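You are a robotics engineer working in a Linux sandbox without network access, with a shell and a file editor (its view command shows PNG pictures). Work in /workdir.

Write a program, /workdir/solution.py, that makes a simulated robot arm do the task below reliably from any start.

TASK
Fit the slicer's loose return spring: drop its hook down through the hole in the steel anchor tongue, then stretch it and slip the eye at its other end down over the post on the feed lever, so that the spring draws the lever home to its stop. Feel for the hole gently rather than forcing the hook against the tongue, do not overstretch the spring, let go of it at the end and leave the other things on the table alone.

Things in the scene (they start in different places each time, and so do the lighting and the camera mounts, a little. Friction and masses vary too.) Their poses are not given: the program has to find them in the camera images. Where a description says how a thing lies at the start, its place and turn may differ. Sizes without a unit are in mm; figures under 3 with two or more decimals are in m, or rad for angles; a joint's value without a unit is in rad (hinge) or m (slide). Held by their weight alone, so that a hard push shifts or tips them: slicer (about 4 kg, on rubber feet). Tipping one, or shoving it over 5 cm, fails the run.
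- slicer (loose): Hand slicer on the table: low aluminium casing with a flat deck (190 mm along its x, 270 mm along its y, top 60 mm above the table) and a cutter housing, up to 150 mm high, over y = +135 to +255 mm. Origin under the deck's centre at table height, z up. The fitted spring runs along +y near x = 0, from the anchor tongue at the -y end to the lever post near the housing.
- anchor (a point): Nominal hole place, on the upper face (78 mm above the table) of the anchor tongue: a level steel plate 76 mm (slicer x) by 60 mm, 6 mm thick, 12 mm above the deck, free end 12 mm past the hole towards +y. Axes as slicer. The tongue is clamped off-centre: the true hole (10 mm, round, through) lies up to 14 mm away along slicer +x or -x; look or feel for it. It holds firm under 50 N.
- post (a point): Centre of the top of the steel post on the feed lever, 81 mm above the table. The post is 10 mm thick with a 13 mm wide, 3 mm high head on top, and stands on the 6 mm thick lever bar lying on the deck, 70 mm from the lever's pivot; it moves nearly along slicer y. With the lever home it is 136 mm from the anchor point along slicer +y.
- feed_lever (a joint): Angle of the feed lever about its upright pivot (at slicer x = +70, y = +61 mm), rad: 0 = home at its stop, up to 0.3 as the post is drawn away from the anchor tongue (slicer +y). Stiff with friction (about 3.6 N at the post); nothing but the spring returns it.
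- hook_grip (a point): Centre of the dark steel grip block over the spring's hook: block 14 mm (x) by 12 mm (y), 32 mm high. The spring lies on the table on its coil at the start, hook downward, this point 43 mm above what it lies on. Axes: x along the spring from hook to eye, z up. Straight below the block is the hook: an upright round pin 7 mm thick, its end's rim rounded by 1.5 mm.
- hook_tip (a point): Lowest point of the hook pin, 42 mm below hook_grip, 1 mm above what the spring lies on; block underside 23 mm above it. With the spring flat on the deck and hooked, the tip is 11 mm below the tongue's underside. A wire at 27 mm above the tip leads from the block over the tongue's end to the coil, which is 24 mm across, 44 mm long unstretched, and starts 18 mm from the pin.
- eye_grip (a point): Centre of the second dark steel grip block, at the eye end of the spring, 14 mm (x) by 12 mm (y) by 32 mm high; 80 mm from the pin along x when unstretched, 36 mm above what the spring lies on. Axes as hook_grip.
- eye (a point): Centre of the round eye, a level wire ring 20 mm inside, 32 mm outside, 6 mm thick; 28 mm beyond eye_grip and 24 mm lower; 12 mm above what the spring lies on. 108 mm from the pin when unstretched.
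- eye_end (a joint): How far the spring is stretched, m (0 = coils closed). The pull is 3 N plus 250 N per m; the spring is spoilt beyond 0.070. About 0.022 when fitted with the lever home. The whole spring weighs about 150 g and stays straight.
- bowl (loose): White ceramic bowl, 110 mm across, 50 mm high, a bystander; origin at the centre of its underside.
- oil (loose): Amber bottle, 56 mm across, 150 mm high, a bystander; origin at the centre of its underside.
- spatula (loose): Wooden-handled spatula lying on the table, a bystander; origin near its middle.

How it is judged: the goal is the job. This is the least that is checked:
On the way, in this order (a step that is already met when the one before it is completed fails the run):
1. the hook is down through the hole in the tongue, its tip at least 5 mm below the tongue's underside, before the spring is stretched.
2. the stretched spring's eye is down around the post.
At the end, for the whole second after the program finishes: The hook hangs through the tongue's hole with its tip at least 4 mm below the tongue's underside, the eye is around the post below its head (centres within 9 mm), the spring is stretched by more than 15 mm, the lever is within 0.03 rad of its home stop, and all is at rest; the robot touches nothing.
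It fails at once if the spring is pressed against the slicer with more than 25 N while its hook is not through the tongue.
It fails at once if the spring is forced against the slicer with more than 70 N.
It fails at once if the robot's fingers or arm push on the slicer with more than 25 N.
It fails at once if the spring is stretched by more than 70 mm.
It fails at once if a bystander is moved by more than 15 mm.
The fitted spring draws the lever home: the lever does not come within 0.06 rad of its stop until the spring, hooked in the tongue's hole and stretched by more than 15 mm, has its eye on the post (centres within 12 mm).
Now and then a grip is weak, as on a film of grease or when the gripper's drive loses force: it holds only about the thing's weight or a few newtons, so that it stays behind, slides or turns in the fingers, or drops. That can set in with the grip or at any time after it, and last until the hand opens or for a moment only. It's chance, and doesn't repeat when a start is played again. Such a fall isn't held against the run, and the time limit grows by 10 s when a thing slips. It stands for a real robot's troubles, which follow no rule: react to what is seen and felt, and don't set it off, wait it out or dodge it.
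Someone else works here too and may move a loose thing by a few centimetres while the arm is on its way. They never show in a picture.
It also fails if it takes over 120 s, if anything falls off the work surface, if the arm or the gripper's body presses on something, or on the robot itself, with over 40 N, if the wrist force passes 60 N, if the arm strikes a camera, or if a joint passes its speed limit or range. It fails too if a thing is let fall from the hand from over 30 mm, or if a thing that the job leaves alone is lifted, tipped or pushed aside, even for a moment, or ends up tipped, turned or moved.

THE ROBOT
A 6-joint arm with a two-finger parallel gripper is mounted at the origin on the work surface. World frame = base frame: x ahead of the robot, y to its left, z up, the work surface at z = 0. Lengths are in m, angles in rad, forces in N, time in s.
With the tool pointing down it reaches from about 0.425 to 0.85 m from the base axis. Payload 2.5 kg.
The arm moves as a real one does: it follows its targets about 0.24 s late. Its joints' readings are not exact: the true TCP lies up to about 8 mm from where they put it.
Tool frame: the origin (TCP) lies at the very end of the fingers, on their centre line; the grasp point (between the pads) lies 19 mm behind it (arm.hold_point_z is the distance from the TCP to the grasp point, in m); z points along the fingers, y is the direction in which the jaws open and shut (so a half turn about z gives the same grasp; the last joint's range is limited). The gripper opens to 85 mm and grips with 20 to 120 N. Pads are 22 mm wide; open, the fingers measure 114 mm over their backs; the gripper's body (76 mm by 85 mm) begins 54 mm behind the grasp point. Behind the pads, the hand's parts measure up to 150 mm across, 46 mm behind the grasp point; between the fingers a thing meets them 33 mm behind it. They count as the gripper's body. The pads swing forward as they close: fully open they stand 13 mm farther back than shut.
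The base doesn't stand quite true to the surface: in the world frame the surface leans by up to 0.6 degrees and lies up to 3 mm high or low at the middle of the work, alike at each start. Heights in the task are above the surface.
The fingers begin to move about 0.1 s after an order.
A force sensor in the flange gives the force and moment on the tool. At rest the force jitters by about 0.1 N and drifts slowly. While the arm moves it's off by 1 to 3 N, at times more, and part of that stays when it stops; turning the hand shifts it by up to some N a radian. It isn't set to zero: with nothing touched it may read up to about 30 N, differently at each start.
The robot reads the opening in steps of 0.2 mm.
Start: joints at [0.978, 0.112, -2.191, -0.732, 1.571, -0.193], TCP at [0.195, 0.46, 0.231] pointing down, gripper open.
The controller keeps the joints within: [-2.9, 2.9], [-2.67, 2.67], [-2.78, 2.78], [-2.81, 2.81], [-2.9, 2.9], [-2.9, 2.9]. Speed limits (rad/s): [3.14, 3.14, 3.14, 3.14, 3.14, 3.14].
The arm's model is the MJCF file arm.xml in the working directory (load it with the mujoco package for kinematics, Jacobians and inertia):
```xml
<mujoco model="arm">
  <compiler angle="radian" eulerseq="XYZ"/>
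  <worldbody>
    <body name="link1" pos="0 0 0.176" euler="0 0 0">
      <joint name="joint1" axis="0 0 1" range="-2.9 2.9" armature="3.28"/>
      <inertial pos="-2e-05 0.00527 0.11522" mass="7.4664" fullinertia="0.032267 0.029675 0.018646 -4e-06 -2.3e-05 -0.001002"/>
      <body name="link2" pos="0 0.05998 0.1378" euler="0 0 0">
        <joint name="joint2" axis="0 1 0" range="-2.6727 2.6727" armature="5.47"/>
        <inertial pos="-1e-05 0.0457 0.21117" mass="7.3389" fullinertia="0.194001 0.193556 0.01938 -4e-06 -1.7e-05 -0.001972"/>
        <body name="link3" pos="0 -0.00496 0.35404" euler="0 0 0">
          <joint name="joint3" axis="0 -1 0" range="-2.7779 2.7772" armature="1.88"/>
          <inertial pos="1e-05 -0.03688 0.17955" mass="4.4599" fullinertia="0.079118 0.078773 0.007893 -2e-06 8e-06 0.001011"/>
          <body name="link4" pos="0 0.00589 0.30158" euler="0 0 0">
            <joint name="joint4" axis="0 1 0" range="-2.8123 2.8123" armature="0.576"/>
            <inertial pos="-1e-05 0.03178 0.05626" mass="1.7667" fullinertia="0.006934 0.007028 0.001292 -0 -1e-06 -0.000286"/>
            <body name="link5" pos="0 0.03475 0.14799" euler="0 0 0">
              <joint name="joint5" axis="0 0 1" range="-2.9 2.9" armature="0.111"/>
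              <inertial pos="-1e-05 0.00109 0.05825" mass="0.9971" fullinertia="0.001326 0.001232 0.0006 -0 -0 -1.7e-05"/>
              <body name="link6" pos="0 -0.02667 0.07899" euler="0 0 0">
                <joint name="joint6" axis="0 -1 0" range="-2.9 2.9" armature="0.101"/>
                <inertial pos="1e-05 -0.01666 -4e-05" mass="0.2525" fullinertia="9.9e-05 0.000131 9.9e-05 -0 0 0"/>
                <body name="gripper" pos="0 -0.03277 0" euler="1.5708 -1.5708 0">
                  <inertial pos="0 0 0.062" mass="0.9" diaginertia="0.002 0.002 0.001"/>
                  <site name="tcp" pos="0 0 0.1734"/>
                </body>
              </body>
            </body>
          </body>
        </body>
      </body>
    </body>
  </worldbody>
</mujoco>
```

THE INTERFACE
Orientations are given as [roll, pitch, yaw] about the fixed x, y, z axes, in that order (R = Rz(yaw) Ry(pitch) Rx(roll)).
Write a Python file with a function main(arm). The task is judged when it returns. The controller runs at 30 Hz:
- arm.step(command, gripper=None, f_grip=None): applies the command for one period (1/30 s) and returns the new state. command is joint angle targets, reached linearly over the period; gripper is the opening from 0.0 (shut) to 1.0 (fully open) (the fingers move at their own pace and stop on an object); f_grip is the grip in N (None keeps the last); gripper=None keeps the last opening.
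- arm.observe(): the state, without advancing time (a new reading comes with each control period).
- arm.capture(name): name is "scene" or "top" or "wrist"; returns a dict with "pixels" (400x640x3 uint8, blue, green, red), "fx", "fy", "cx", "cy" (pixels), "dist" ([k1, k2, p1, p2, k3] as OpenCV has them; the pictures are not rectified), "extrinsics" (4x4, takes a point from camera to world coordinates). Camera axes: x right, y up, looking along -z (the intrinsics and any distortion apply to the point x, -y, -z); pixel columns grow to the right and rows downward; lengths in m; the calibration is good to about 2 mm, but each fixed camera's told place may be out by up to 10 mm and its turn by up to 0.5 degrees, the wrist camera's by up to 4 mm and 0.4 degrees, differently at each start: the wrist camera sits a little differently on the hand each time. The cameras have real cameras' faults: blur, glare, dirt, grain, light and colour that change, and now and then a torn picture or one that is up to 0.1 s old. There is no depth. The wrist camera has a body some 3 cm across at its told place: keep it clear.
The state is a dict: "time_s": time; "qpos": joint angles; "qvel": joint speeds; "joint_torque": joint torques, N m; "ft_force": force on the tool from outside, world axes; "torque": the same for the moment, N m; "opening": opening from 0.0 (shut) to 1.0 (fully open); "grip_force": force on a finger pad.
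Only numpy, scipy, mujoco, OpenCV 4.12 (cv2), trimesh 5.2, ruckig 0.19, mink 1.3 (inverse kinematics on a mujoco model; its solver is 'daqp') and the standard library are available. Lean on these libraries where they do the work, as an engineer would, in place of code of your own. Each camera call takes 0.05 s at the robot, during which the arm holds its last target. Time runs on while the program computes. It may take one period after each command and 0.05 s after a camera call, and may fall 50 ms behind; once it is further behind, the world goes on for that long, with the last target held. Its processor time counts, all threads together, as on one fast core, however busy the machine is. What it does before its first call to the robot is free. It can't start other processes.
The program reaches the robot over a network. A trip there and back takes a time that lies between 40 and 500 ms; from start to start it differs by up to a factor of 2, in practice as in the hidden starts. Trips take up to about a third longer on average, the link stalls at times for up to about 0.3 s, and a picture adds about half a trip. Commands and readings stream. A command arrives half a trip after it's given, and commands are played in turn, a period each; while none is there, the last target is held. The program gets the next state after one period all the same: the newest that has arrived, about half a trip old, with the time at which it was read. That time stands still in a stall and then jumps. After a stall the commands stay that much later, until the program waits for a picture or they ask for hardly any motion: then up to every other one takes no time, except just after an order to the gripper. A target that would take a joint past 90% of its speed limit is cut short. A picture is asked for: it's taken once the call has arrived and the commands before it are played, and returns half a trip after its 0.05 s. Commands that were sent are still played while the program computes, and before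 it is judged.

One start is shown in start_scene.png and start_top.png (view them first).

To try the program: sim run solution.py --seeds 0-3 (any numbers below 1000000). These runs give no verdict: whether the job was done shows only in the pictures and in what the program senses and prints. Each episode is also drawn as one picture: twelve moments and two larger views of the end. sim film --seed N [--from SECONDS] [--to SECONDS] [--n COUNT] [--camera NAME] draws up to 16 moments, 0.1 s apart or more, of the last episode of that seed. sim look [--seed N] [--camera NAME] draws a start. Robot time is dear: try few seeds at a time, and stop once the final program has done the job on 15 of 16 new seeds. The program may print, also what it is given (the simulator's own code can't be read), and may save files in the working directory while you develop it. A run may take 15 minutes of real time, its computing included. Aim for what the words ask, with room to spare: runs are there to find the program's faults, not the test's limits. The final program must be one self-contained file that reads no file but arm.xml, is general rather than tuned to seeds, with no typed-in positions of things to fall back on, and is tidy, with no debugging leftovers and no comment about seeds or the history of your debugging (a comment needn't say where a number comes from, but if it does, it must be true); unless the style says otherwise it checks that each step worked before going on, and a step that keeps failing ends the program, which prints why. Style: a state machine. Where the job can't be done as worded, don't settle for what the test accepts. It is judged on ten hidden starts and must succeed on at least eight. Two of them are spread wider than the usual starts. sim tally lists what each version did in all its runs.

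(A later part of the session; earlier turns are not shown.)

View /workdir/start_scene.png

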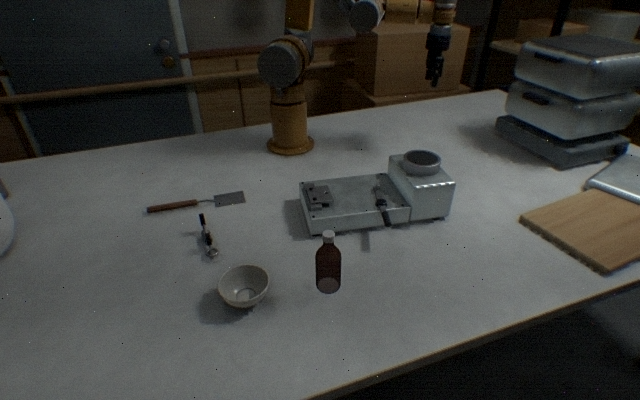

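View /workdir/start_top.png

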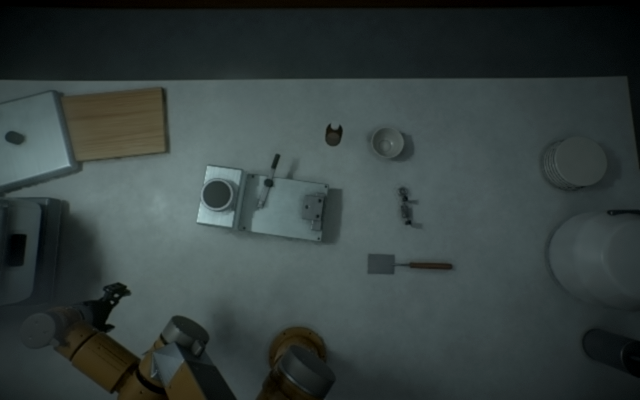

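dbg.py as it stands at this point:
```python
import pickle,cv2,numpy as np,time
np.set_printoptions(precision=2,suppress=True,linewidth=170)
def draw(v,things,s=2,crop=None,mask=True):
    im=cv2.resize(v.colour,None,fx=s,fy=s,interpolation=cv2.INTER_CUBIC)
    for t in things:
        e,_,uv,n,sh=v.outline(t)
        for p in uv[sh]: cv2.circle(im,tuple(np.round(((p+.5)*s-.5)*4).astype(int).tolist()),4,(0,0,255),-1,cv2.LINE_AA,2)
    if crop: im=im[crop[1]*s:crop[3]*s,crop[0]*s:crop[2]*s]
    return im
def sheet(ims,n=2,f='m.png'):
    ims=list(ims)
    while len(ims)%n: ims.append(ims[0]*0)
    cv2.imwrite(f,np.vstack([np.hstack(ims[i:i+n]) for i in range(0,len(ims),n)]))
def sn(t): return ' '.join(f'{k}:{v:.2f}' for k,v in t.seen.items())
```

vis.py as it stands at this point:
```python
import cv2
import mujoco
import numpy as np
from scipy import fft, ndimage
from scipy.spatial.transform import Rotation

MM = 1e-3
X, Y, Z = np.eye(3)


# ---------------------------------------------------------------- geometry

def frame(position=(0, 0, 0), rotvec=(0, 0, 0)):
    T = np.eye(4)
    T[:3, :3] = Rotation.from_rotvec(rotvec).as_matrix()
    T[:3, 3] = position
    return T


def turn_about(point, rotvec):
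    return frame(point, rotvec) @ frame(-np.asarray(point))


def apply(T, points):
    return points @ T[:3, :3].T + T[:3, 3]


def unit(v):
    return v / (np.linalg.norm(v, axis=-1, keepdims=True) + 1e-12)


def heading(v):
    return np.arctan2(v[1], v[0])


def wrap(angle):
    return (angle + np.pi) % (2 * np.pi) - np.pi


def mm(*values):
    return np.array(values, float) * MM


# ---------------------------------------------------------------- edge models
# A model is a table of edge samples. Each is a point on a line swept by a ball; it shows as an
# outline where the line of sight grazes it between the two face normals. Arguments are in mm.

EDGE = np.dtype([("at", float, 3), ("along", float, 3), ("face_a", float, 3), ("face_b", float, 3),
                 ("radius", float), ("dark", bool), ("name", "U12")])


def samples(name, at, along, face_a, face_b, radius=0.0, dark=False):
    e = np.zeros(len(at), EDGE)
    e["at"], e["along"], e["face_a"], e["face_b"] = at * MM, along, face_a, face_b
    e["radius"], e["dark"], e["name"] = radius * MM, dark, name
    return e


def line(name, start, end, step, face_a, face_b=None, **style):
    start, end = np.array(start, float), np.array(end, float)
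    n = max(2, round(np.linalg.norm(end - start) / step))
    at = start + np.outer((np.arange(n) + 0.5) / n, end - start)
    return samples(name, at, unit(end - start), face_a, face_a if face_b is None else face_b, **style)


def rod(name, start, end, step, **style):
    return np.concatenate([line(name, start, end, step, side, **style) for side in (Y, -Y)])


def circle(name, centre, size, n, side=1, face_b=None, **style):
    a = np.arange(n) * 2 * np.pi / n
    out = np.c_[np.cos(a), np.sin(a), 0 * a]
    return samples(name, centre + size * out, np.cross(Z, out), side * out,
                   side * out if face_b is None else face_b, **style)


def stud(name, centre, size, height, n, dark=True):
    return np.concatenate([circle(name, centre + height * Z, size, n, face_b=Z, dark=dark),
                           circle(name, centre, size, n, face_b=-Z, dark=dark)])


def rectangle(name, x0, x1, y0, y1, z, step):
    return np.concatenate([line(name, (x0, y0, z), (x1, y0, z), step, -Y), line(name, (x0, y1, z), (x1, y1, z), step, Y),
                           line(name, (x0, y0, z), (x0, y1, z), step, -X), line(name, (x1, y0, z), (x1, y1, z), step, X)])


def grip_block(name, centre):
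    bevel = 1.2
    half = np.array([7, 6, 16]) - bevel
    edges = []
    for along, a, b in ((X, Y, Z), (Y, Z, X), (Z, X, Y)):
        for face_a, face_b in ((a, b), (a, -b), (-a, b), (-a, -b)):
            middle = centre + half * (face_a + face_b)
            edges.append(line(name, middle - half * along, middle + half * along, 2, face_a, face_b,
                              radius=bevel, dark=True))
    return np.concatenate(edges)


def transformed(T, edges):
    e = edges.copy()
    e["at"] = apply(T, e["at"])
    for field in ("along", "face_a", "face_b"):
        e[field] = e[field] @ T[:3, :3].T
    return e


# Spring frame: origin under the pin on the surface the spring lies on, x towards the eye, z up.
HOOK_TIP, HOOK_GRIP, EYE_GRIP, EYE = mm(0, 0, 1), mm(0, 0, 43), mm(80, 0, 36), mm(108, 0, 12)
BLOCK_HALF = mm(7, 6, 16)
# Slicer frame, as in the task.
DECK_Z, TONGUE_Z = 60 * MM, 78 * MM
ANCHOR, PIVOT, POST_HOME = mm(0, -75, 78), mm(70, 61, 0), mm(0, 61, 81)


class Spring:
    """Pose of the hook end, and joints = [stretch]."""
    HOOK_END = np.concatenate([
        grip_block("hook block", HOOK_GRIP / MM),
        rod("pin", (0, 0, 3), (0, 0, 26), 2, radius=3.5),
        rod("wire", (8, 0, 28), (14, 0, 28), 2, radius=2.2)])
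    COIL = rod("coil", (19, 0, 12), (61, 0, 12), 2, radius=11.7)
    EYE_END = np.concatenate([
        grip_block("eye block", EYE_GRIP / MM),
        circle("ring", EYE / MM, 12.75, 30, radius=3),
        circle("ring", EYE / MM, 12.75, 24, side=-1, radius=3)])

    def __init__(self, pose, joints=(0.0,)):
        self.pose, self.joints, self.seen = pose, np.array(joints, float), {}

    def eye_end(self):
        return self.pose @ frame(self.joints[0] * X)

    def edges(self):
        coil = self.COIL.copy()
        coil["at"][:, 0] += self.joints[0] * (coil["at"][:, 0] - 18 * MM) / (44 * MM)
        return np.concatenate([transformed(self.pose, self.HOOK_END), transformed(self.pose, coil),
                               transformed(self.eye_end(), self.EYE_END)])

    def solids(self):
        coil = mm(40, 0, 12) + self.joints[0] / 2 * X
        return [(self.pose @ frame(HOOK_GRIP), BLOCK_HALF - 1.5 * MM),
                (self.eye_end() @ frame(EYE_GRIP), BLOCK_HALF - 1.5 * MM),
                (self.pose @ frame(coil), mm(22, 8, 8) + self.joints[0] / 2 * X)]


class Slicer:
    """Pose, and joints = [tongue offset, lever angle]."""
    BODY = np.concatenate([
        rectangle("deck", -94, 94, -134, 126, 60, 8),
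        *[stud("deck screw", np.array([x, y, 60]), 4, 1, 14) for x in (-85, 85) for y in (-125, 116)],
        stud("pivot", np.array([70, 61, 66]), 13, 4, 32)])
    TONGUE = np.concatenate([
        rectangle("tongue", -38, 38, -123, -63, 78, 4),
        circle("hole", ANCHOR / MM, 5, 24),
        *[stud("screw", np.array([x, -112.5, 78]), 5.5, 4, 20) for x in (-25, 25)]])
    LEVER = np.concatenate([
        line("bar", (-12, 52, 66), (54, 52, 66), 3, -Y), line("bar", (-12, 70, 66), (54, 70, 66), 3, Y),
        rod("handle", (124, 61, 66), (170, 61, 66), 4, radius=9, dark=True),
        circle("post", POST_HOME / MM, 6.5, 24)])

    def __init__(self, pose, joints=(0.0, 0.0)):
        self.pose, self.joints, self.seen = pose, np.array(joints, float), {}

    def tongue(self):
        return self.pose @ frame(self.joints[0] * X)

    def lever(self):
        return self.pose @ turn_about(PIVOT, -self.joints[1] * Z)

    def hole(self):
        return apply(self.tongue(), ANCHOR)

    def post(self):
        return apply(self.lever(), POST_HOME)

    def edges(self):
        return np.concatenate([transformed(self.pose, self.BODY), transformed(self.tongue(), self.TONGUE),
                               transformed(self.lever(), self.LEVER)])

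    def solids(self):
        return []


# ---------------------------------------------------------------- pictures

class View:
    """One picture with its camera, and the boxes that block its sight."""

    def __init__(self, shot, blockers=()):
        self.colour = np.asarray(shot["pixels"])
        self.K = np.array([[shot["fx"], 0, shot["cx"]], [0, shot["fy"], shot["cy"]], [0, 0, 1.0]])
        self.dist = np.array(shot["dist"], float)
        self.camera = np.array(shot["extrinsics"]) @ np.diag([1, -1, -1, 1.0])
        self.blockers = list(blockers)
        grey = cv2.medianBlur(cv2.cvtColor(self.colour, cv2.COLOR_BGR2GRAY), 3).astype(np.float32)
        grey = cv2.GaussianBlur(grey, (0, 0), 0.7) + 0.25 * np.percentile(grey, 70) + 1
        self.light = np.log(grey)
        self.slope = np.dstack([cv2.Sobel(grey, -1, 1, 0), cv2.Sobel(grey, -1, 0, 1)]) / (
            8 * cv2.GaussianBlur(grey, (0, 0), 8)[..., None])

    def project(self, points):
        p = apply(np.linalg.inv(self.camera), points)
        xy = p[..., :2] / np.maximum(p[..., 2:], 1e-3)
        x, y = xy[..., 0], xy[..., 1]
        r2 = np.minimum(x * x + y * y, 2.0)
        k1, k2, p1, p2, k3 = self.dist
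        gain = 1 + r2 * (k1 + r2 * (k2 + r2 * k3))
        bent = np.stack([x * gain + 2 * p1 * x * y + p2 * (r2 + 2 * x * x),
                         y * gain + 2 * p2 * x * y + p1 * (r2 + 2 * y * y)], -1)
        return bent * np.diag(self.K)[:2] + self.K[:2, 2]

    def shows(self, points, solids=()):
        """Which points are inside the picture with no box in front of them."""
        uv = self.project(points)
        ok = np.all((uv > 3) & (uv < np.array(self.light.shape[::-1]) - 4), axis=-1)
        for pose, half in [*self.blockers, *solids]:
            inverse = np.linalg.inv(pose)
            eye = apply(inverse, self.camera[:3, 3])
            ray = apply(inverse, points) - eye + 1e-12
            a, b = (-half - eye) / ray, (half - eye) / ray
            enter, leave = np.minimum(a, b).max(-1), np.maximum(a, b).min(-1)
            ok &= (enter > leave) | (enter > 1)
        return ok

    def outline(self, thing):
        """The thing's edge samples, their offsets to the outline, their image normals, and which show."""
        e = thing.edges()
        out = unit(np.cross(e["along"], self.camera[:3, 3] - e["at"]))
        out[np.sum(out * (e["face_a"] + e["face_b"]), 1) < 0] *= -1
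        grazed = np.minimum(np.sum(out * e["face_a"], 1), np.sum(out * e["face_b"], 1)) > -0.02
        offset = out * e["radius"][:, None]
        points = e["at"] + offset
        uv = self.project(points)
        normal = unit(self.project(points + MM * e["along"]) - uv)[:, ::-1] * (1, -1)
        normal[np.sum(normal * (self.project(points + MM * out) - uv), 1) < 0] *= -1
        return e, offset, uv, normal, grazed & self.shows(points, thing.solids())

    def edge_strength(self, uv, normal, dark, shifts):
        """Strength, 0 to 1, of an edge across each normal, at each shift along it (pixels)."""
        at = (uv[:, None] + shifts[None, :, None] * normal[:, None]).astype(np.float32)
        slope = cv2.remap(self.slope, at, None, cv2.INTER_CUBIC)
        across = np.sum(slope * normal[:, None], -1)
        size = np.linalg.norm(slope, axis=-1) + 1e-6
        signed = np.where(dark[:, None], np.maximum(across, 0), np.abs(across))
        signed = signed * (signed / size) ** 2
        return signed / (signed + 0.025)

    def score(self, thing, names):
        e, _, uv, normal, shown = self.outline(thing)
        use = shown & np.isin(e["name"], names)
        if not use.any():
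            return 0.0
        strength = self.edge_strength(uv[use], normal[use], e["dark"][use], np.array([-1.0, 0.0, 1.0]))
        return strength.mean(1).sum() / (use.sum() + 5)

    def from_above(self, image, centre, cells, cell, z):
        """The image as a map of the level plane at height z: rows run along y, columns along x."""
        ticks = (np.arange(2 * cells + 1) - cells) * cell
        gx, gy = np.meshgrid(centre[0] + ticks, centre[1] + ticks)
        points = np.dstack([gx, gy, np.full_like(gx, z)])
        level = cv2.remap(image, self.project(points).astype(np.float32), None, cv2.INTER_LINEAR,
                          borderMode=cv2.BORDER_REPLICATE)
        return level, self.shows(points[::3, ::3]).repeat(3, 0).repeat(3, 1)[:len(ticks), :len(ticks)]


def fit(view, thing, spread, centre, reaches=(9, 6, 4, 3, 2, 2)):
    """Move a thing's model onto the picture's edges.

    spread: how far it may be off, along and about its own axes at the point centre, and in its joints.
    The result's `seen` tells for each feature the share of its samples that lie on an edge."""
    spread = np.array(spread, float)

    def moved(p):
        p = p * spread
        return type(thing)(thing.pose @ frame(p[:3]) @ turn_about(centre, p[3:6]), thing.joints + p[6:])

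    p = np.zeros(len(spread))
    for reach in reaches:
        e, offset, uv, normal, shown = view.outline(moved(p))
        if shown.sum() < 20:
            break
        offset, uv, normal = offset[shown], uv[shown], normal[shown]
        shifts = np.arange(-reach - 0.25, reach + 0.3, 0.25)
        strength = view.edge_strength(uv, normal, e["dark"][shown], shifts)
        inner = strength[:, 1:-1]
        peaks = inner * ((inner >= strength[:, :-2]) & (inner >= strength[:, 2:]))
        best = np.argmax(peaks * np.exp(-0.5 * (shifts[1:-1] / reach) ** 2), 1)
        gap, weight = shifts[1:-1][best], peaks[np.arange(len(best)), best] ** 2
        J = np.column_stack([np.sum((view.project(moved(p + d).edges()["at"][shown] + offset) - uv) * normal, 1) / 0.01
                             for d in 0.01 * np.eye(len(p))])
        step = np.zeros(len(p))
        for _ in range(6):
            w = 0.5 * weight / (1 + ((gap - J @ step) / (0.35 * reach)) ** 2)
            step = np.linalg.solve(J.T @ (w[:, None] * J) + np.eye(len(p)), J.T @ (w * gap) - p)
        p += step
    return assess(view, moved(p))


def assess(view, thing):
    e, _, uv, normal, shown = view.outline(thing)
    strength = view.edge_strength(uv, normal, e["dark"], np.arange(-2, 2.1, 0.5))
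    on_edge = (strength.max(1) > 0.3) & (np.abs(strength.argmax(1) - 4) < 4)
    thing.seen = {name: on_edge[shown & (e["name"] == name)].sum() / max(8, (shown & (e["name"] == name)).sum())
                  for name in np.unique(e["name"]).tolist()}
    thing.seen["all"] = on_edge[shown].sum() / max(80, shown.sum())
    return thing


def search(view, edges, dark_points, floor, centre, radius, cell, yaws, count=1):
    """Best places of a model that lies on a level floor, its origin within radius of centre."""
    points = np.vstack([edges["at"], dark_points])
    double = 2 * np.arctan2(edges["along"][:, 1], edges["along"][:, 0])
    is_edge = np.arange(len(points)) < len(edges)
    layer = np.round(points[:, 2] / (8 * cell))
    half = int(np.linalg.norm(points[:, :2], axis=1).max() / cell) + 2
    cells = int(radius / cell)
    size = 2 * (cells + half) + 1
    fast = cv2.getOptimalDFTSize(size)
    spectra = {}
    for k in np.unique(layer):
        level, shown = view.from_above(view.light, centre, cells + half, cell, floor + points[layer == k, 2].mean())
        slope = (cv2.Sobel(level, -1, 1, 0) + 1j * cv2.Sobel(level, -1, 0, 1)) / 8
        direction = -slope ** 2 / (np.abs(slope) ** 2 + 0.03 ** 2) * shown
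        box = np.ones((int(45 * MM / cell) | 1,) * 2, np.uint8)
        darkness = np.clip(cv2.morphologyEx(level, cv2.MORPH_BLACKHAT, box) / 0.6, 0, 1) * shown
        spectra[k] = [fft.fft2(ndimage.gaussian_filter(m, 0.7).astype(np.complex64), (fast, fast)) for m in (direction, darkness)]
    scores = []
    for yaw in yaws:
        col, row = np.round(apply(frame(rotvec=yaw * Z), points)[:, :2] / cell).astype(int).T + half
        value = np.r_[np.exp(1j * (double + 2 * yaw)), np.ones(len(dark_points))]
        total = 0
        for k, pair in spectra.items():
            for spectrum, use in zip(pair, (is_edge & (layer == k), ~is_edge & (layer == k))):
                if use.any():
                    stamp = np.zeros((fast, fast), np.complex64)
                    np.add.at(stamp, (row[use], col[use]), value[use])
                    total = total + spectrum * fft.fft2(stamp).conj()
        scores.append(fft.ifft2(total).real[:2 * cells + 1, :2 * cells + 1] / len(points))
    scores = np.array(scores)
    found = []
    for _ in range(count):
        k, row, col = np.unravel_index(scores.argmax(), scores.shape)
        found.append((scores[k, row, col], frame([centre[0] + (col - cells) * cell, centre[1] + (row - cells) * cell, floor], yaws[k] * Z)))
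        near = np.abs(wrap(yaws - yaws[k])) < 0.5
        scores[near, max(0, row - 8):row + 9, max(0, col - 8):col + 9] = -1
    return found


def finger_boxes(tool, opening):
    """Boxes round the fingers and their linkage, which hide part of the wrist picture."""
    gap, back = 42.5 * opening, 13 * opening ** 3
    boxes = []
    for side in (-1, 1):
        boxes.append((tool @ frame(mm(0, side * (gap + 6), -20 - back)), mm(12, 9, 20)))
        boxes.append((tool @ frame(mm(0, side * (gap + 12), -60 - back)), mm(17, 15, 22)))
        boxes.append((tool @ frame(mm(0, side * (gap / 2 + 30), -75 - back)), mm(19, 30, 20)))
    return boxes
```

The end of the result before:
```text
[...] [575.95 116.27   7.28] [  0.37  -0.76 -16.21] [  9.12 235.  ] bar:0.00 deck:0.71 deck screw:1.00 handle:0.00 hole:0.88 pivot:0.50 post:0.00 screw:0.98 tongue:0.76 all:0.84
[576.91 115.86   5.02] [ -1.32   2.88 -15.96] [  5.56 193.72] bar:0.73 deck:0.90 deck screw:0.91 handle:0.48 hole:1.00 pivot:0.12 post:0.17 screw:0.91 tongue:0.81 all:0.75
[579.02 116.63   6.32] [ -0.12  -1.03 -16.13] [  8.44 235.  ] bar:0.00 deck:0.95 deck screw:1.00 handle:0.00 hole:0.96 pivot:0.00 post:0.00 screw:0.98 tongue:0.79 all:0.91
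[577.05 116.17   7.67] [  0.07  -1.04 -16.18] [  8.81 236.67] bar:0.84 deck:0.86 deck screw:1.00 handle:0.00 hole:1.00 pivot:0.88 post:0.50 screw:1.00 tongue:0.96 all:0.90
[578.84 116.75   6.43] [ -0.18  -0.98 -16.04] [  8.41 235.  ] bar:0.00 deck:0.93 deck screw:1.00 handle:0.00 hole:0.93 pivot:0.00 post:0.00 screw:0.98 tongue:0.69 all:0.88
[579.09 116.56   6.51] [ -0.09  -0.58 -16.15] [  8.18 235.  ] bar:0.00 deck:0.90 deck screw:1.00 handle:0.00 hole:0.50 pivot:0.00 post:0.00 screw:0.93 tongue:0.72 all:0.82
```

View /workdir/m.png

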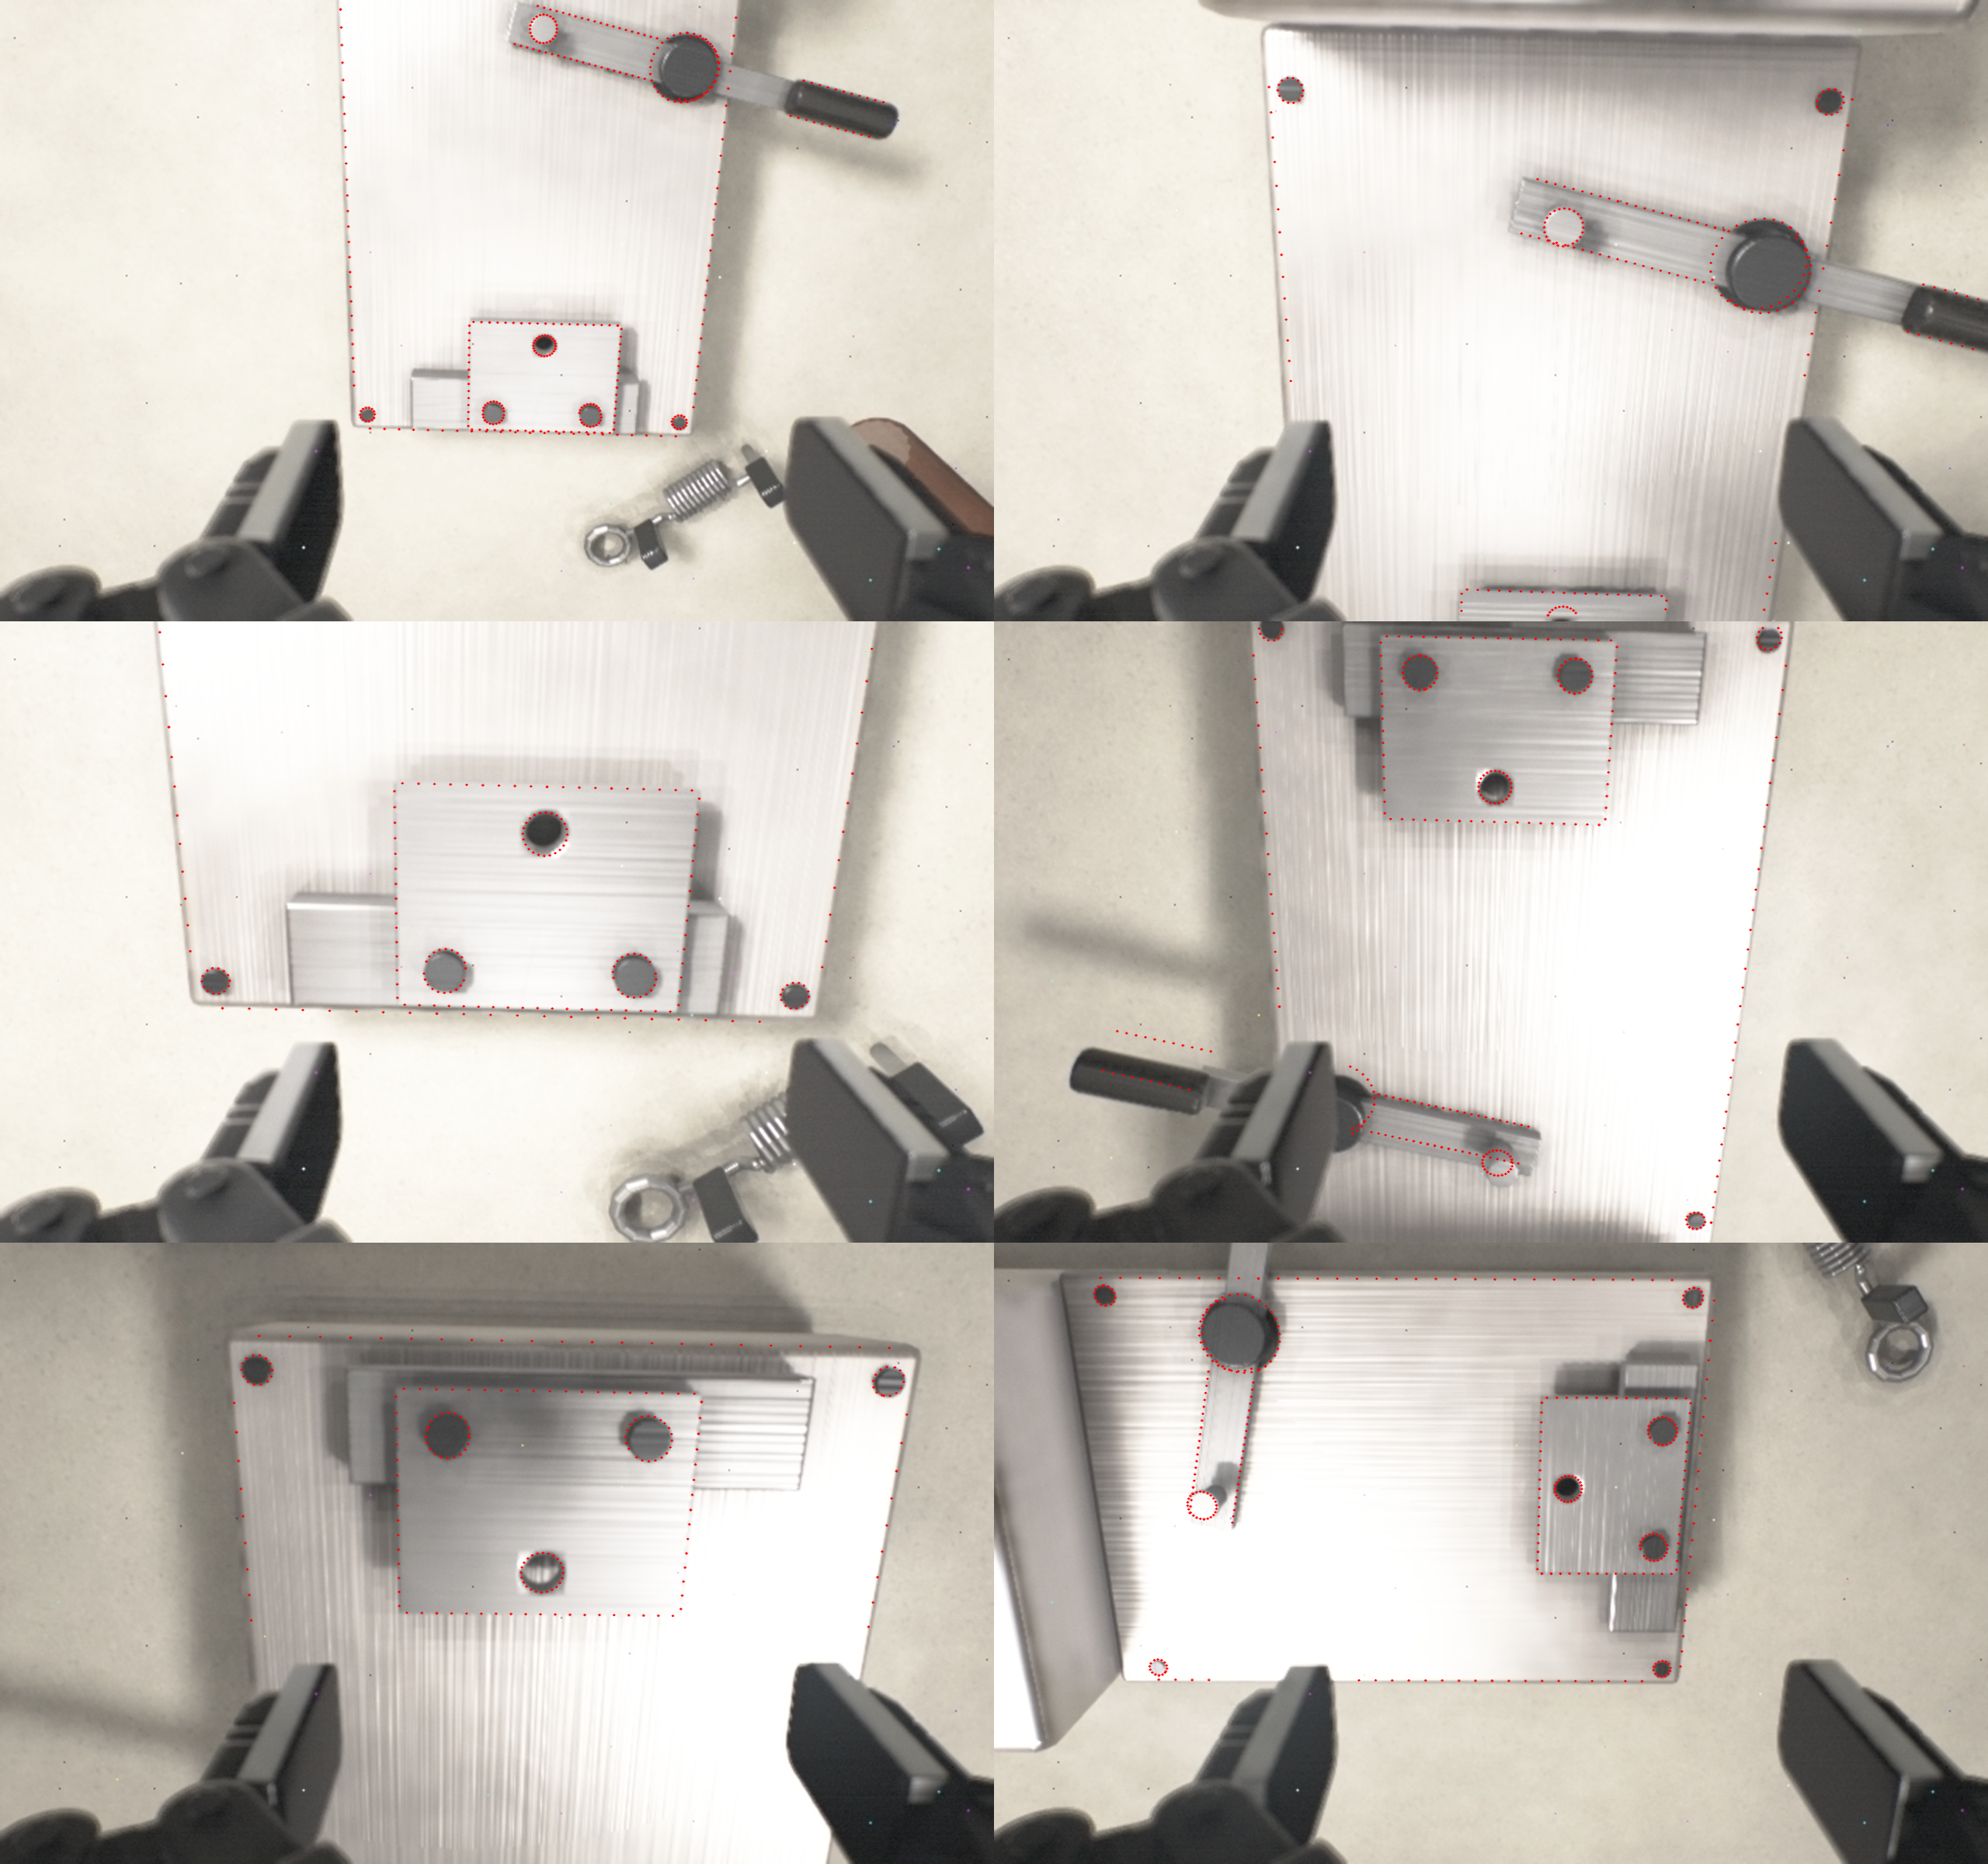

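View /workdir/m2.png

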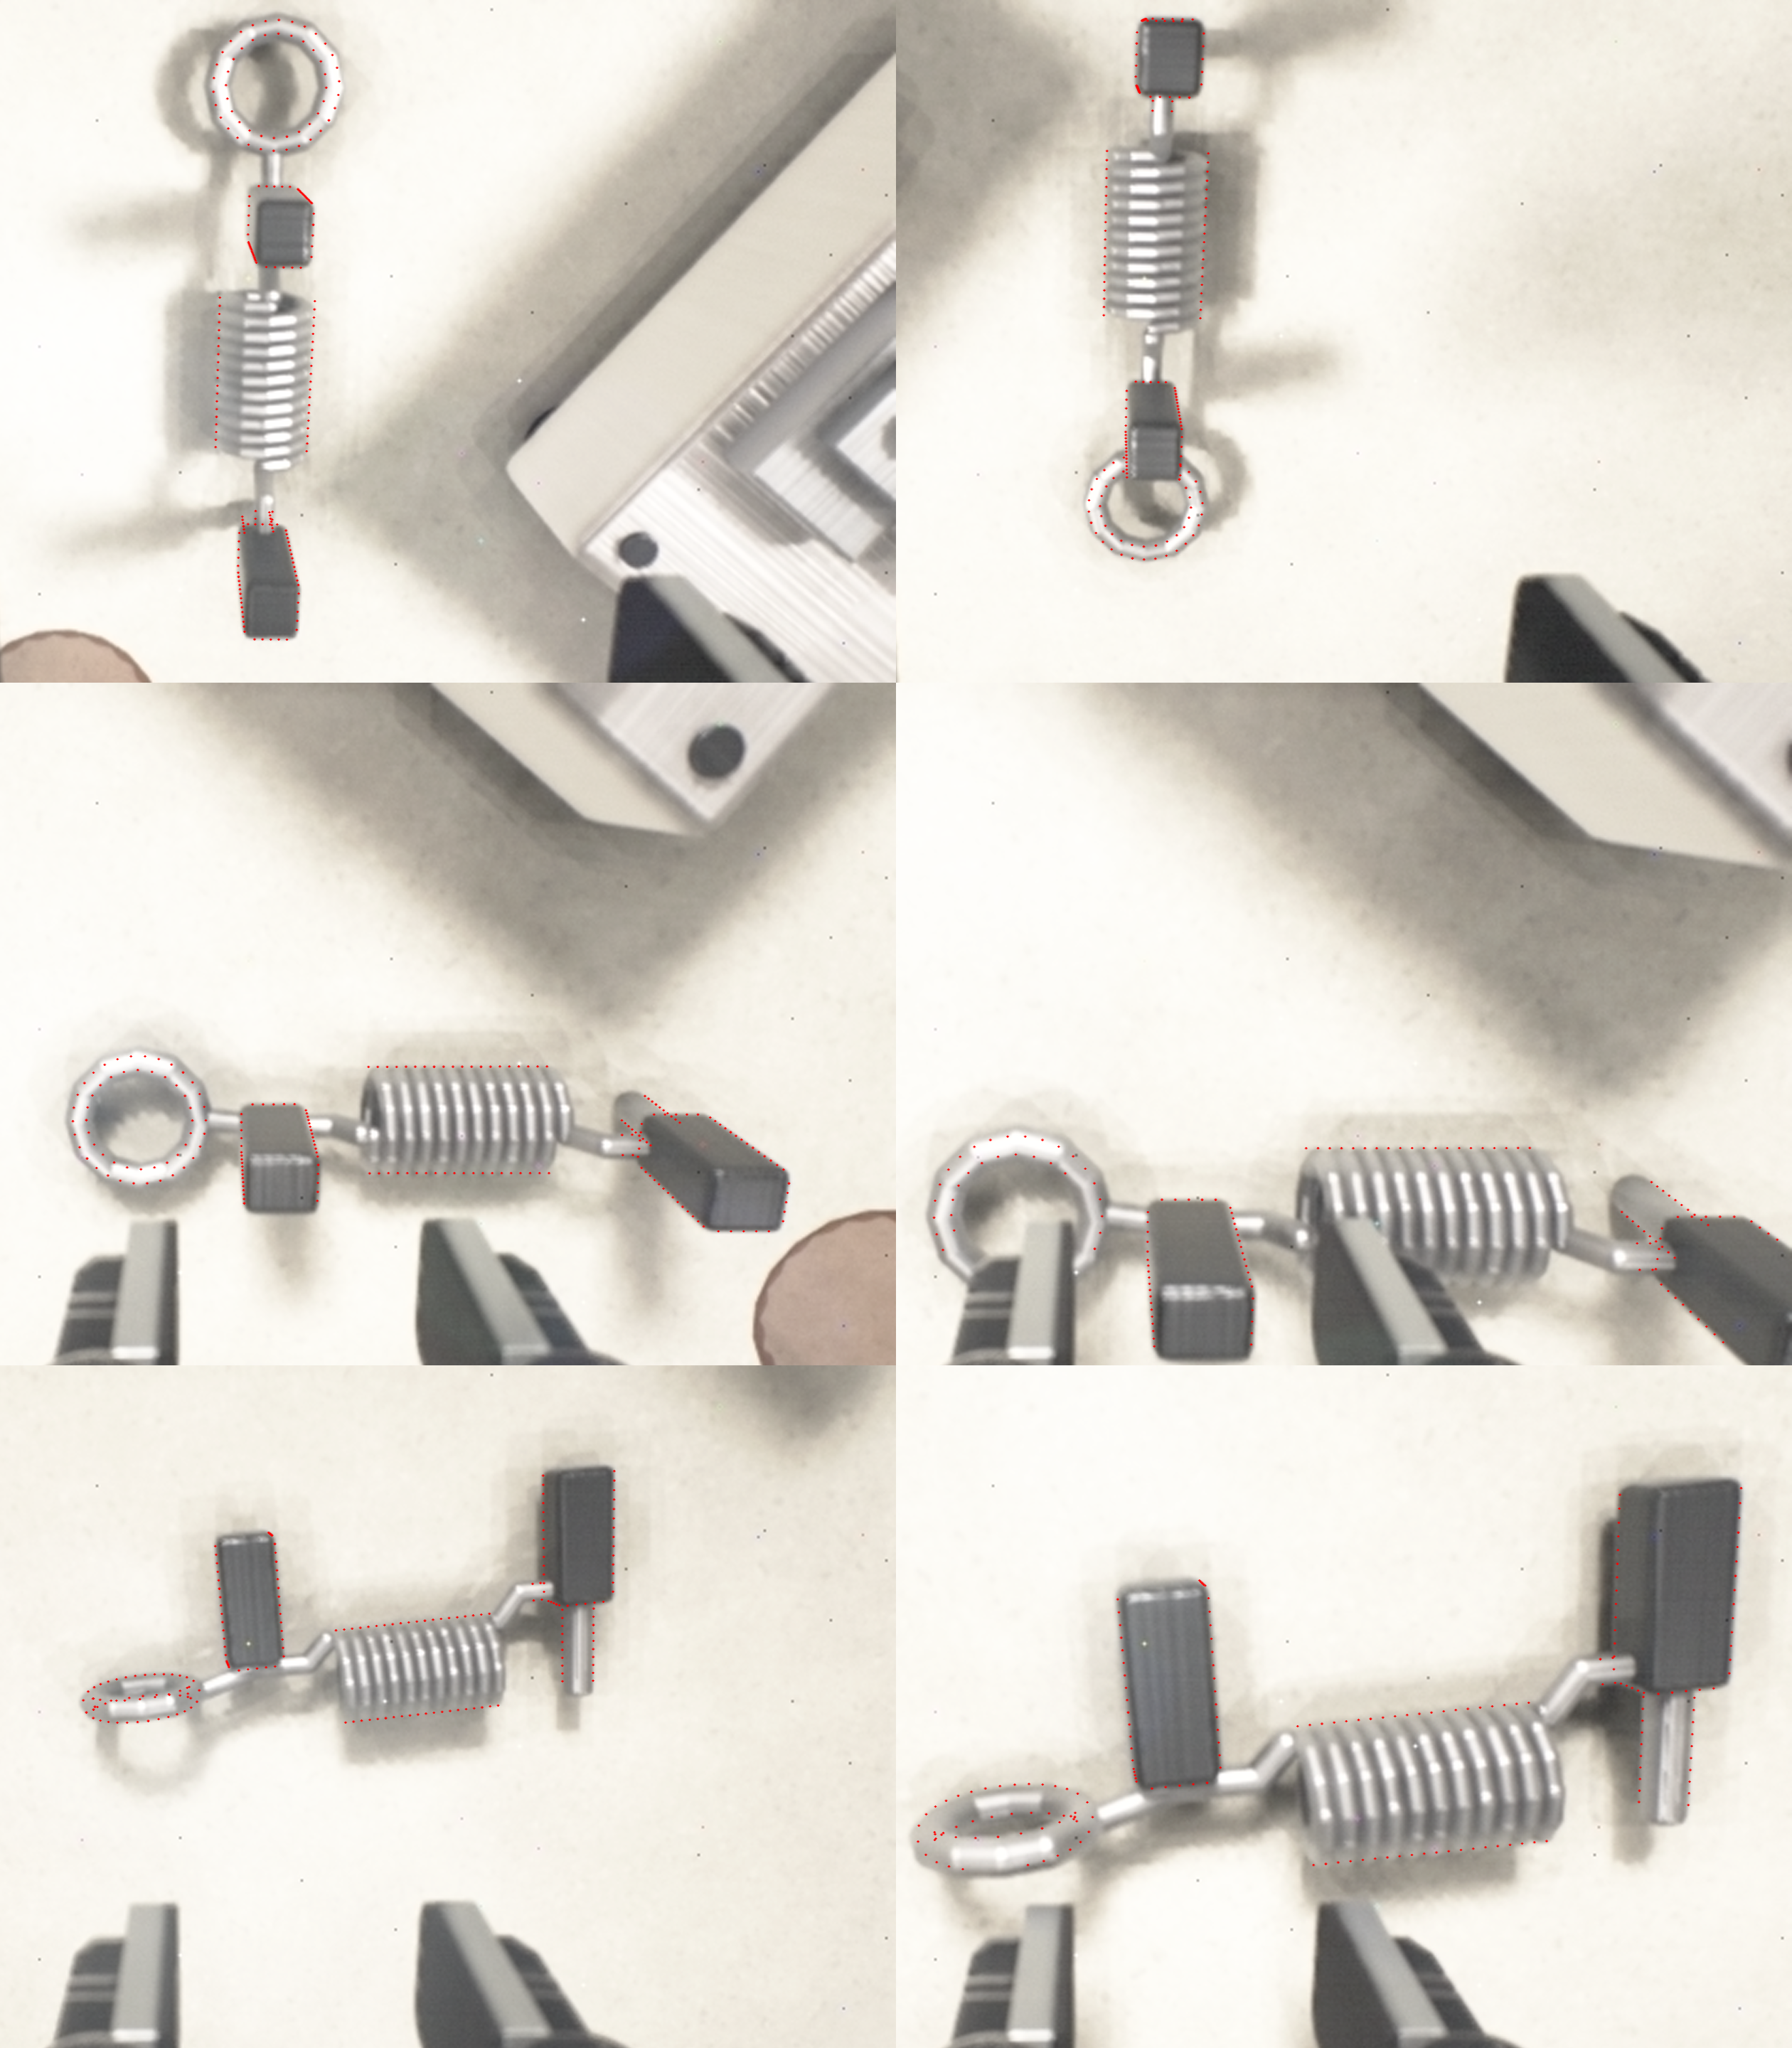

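```bash
cd /workdir; python - <<'E'
s=open('vis.py').read()
a=s.index('# Spring frame'); b=s.index('    def __init__(self, pose, joints=(0.0,)):')
s=s[:a]+'''# Spring frame: origin under the pin on the surface the spring lies on, x towards the eye, z up.
HOOK_TIP, HOOK_BLOCK, EYE_BLOCK, EYE = mm(0, 0, 1), mm(0, 0, 40), mm(80, 0, 33), mm(108, 0, 12)
BLOCK_HALF = mm(7, 6, 16)
MIDDLE = mm(60, 0, 12)
# Slicer frame, as in the task.
DECK_Z = 60 * MM
ANCHOR, PIVOT, POST_HOME = mm(0, -75, 78), mm(70, 61, 0), mm(0, 61, 81)


class Spring:
    """Pose of the hook end, and joints = [stretch]."""
    HOOK_END = np.concatenate([
        grip_block("hook block", HOOK_BLOCK / MM),
        rod("pin", (0, 0, 3), (0, 0, 23), 2, radius=3.4, dark=True)])
    COIL = rod("coil", (20, 0, 12), (60, 0, 12), 3, radius=11.4, dark=True)
    EYE_END = np.concatenate([
        grip_block("eye block", EYE_BLOCK / MM),
        circle("ring", EYE / MM, 12.7, 36, radius=2.8, dark=True),
        circle("ring", EYE / MM, 12.7, 24, side=-1, radius=2.8, dark=True)])

'''+s[b:]
s=s.replace('HOOK_GRIP','HOOK_BLOCK').replace('EYE_GRIP','EYE_BLOCK').replace("half = np.array([7, 6, 16]) - bevel","half = np.array([6.8, 5.8, 15.8]) - bevel")
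a=s.index('    BODY = np.con'); b=s.index('    def __init__(self, pose, joints=(0.0, 0.0)):')
s=s[:a]+'''    BODY = np.concatenate([
        *[stud("deck screw", np.array([x, y, 60]), 3.9, 1, 16) for x in (-85, 85) for y in (-125, 115)],
        circle("pivot", np.array([70, 61, 71]), 13.3, 24, face_b=Z, dark=True)])
    TONGUE = np.concatenate([
        rectangle("tongue", -38, 38, -123, -63, 78, 4),
        circle("hole", ANCHOR / MM, 5.6, 24),
        *[stud("screw", np.array([x, -112, 78]), 5.4, 4, 24) for x in (-25, 25)]])
    LEVER = np.concatenate([
        line("bar", (-12, 51.7, 66), (52, 51.7, 66), 3, -Y), line("bar", (-12, 70.3, 66), (52, 70.3, 66), 3, Y),
        rod("handle", (124, 61, 63), (168, 61, 63), 4, radius=8.4, dark=True),
        circle("post", POST_HOME / MM, 6.2, 24),
        transformed(frame(PIVOT), circle("pivot", 61 * Z, 15.8, 32, dark=True)[np.r_[4:13, 20:29]])])

'''+s[b:]
open('vis.py','w').write(s)
E
cat > t3.py <<'E'
from vis import *; from dbg import *
P,L=pickle.load(open('d/e3.pkl','rb'))
q=np.array([a for a,s in L]); m=np.array([s['qpos'] for a,s in L]); t=np.array([s['time_s'] for a,s in L])
np.set_printoptions(precision=2)
k=np.argmax(np.all(abs(np.diff(q,axis=0))<1e-9,1))
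for i in range(k-3,k+24,2): print(i-k,round(t[i],2),(m[i]-q[i])*1e3)
o=pickle.load(open('d/e0.pkl','rb'));c=o['top']
ims=[]
ed=np.concatenate([rectangle('deck',-94,94,-134,135,60,6),rectangle('h',-93,93,137,253,135,8),circle('cup',np.array([0,195,150]),40,40),circle('pivot',np.array([70,61,66]),15,12),rectangle('t',-38,38,-123,-63,78,10)])
for f in ['start_top.png']+[f'pics/look_{i}.png' for i in range(1,9)]:
    v=View({**c,'pixels':cv2.imread(f)}); t0=time.time()
    r=search(v,ed,mm(70,61,66)[None].repeat(5,0),0,(.55,0),.45,.005,np.arange(0,6.28,.07),3); print(time.time()-t0,[(round(a,2),T[:2,3],round(np.degrees(heading(T[:,0])))) for a,T in r])
    class W:
        edges=lambda s:transformed(r[0][1],ed); solids=lambda s:[]
    ims.append(draw(v,[W()],3,(140,110,360,260)))
sheet(ims,3)
E
python t3.py
```

View /workdir/m.png

```text
-3 1.83 [236.15 -33.99 -67.79 -27.76  -0.14 -93.91]
-1 1.94 [165.44 -23.28 -47.99 -19.58  -0.19 -66.25]
1 1.98 [145.98 -20.34 -42.54 -17.33  -0.2  -58.64]
3 2.03 [114.99 -15.65 -33.87 -13.74  -0.21 -46.51]
5 2.09 [ 88.12 -11.58 -26.36 -10.63  -0.22 -35.99]
7 2.16 [ 62.52  -7.72 -19.2   -7.66  -0.22 -25.95]
9 2.26 [ 34.21  -3.5  -11.24  -4.29  -0.24 -14.73]
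11 2.34 [19.61 -1.74 -6.71 -2.49 -0.17 -8.6 ]
13 2.41 [12.4  -1.07 -4.27 -1.62 -0.13 -5.42]
15 2.45 [ 9.39 -0.81 -3.23 -1.2  -0.1  -4.02]
17 2.49 [ 7.18 -0.62 -2.47 -0.86 -0.08 -2.96]
19 3.18 [ 0.14 -0.01 -0.04  0.   -0.02 -0.01]
21 3.27 [ 0.07 -0.01 -0.03  0.   -0.02 -0.01]
23 3.34 [ 0.12 -0.04 -0.03  0.02 -0.02  0.69]
0.282257080078125 [(np.float32(0.54), array([0.51, 0.03]), -7), (np.float32(0.3), array([ 0.5 , -0.02]), 168), (np.float32(0.3), array([ 0.5 , -0.02]), -7)]
0.27005958557128906 [(np.float32(0.47), array([0.58, 0.12]), -19), (np.float32(0.25), array([0.57, 0.07]), -15), (np.float32(0.25), array([0.58, 0.12]), 164)]
0.25659775733947754 [(np.float32(0.46), array([0.57, 0.18]), 20), (np.float32(0.31), array([0.57, 0.16]), -163), (np.float32(0.26), array([0.52, 0.17]), 8)]
0.2518758773803711 [(np.float32(0.52), array([0.56, 0.14]), -15), (np.float32(0.33), array([0.54, 0.1 ]), -15), (np.float32(0.3), array([0.55, 0.1 ]), 160)]
0.2508223056793213 [(np.float32(0.46), array([0.45, 0.07]), 0), (np.float32(0.34), array([0.45, 0.04]), -180), (np.float32(0.29), array([0.4 , 0.04]), -176)]
0.2525794506072998 [(np.float32(0.52), array([0.5 , 0.07]), -15), (np.float32(0.35), array([0.5 , 0.07]), 164), (np.float32(0.29), array([0.54, 0.06]), -3)]
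0.25973010063171387 [(np.float32(0.51), array([0.55, 0.04]), -7), (np.float32(0.34), array([0.54, 0.01]), 172), (np.float32(0.28), array([ 0.54, -0.01]), -7)]
0.26237940788269043 [(np.float32(0.49), array([0.52, 0.17]), -3), (np.float32(0.29), array([0.79, 0.33]), -91), (np.float32(0.27), array([0.52, 0.17]), 176)]
0.2542414665222168 [(np.float32(0.52), array([0.48, 0.06]), -11), (np.float32(0.38), array([0.47, 0.05]), 168), (np.float32(0.34), array([0.43, 0.06]), 172)]
```

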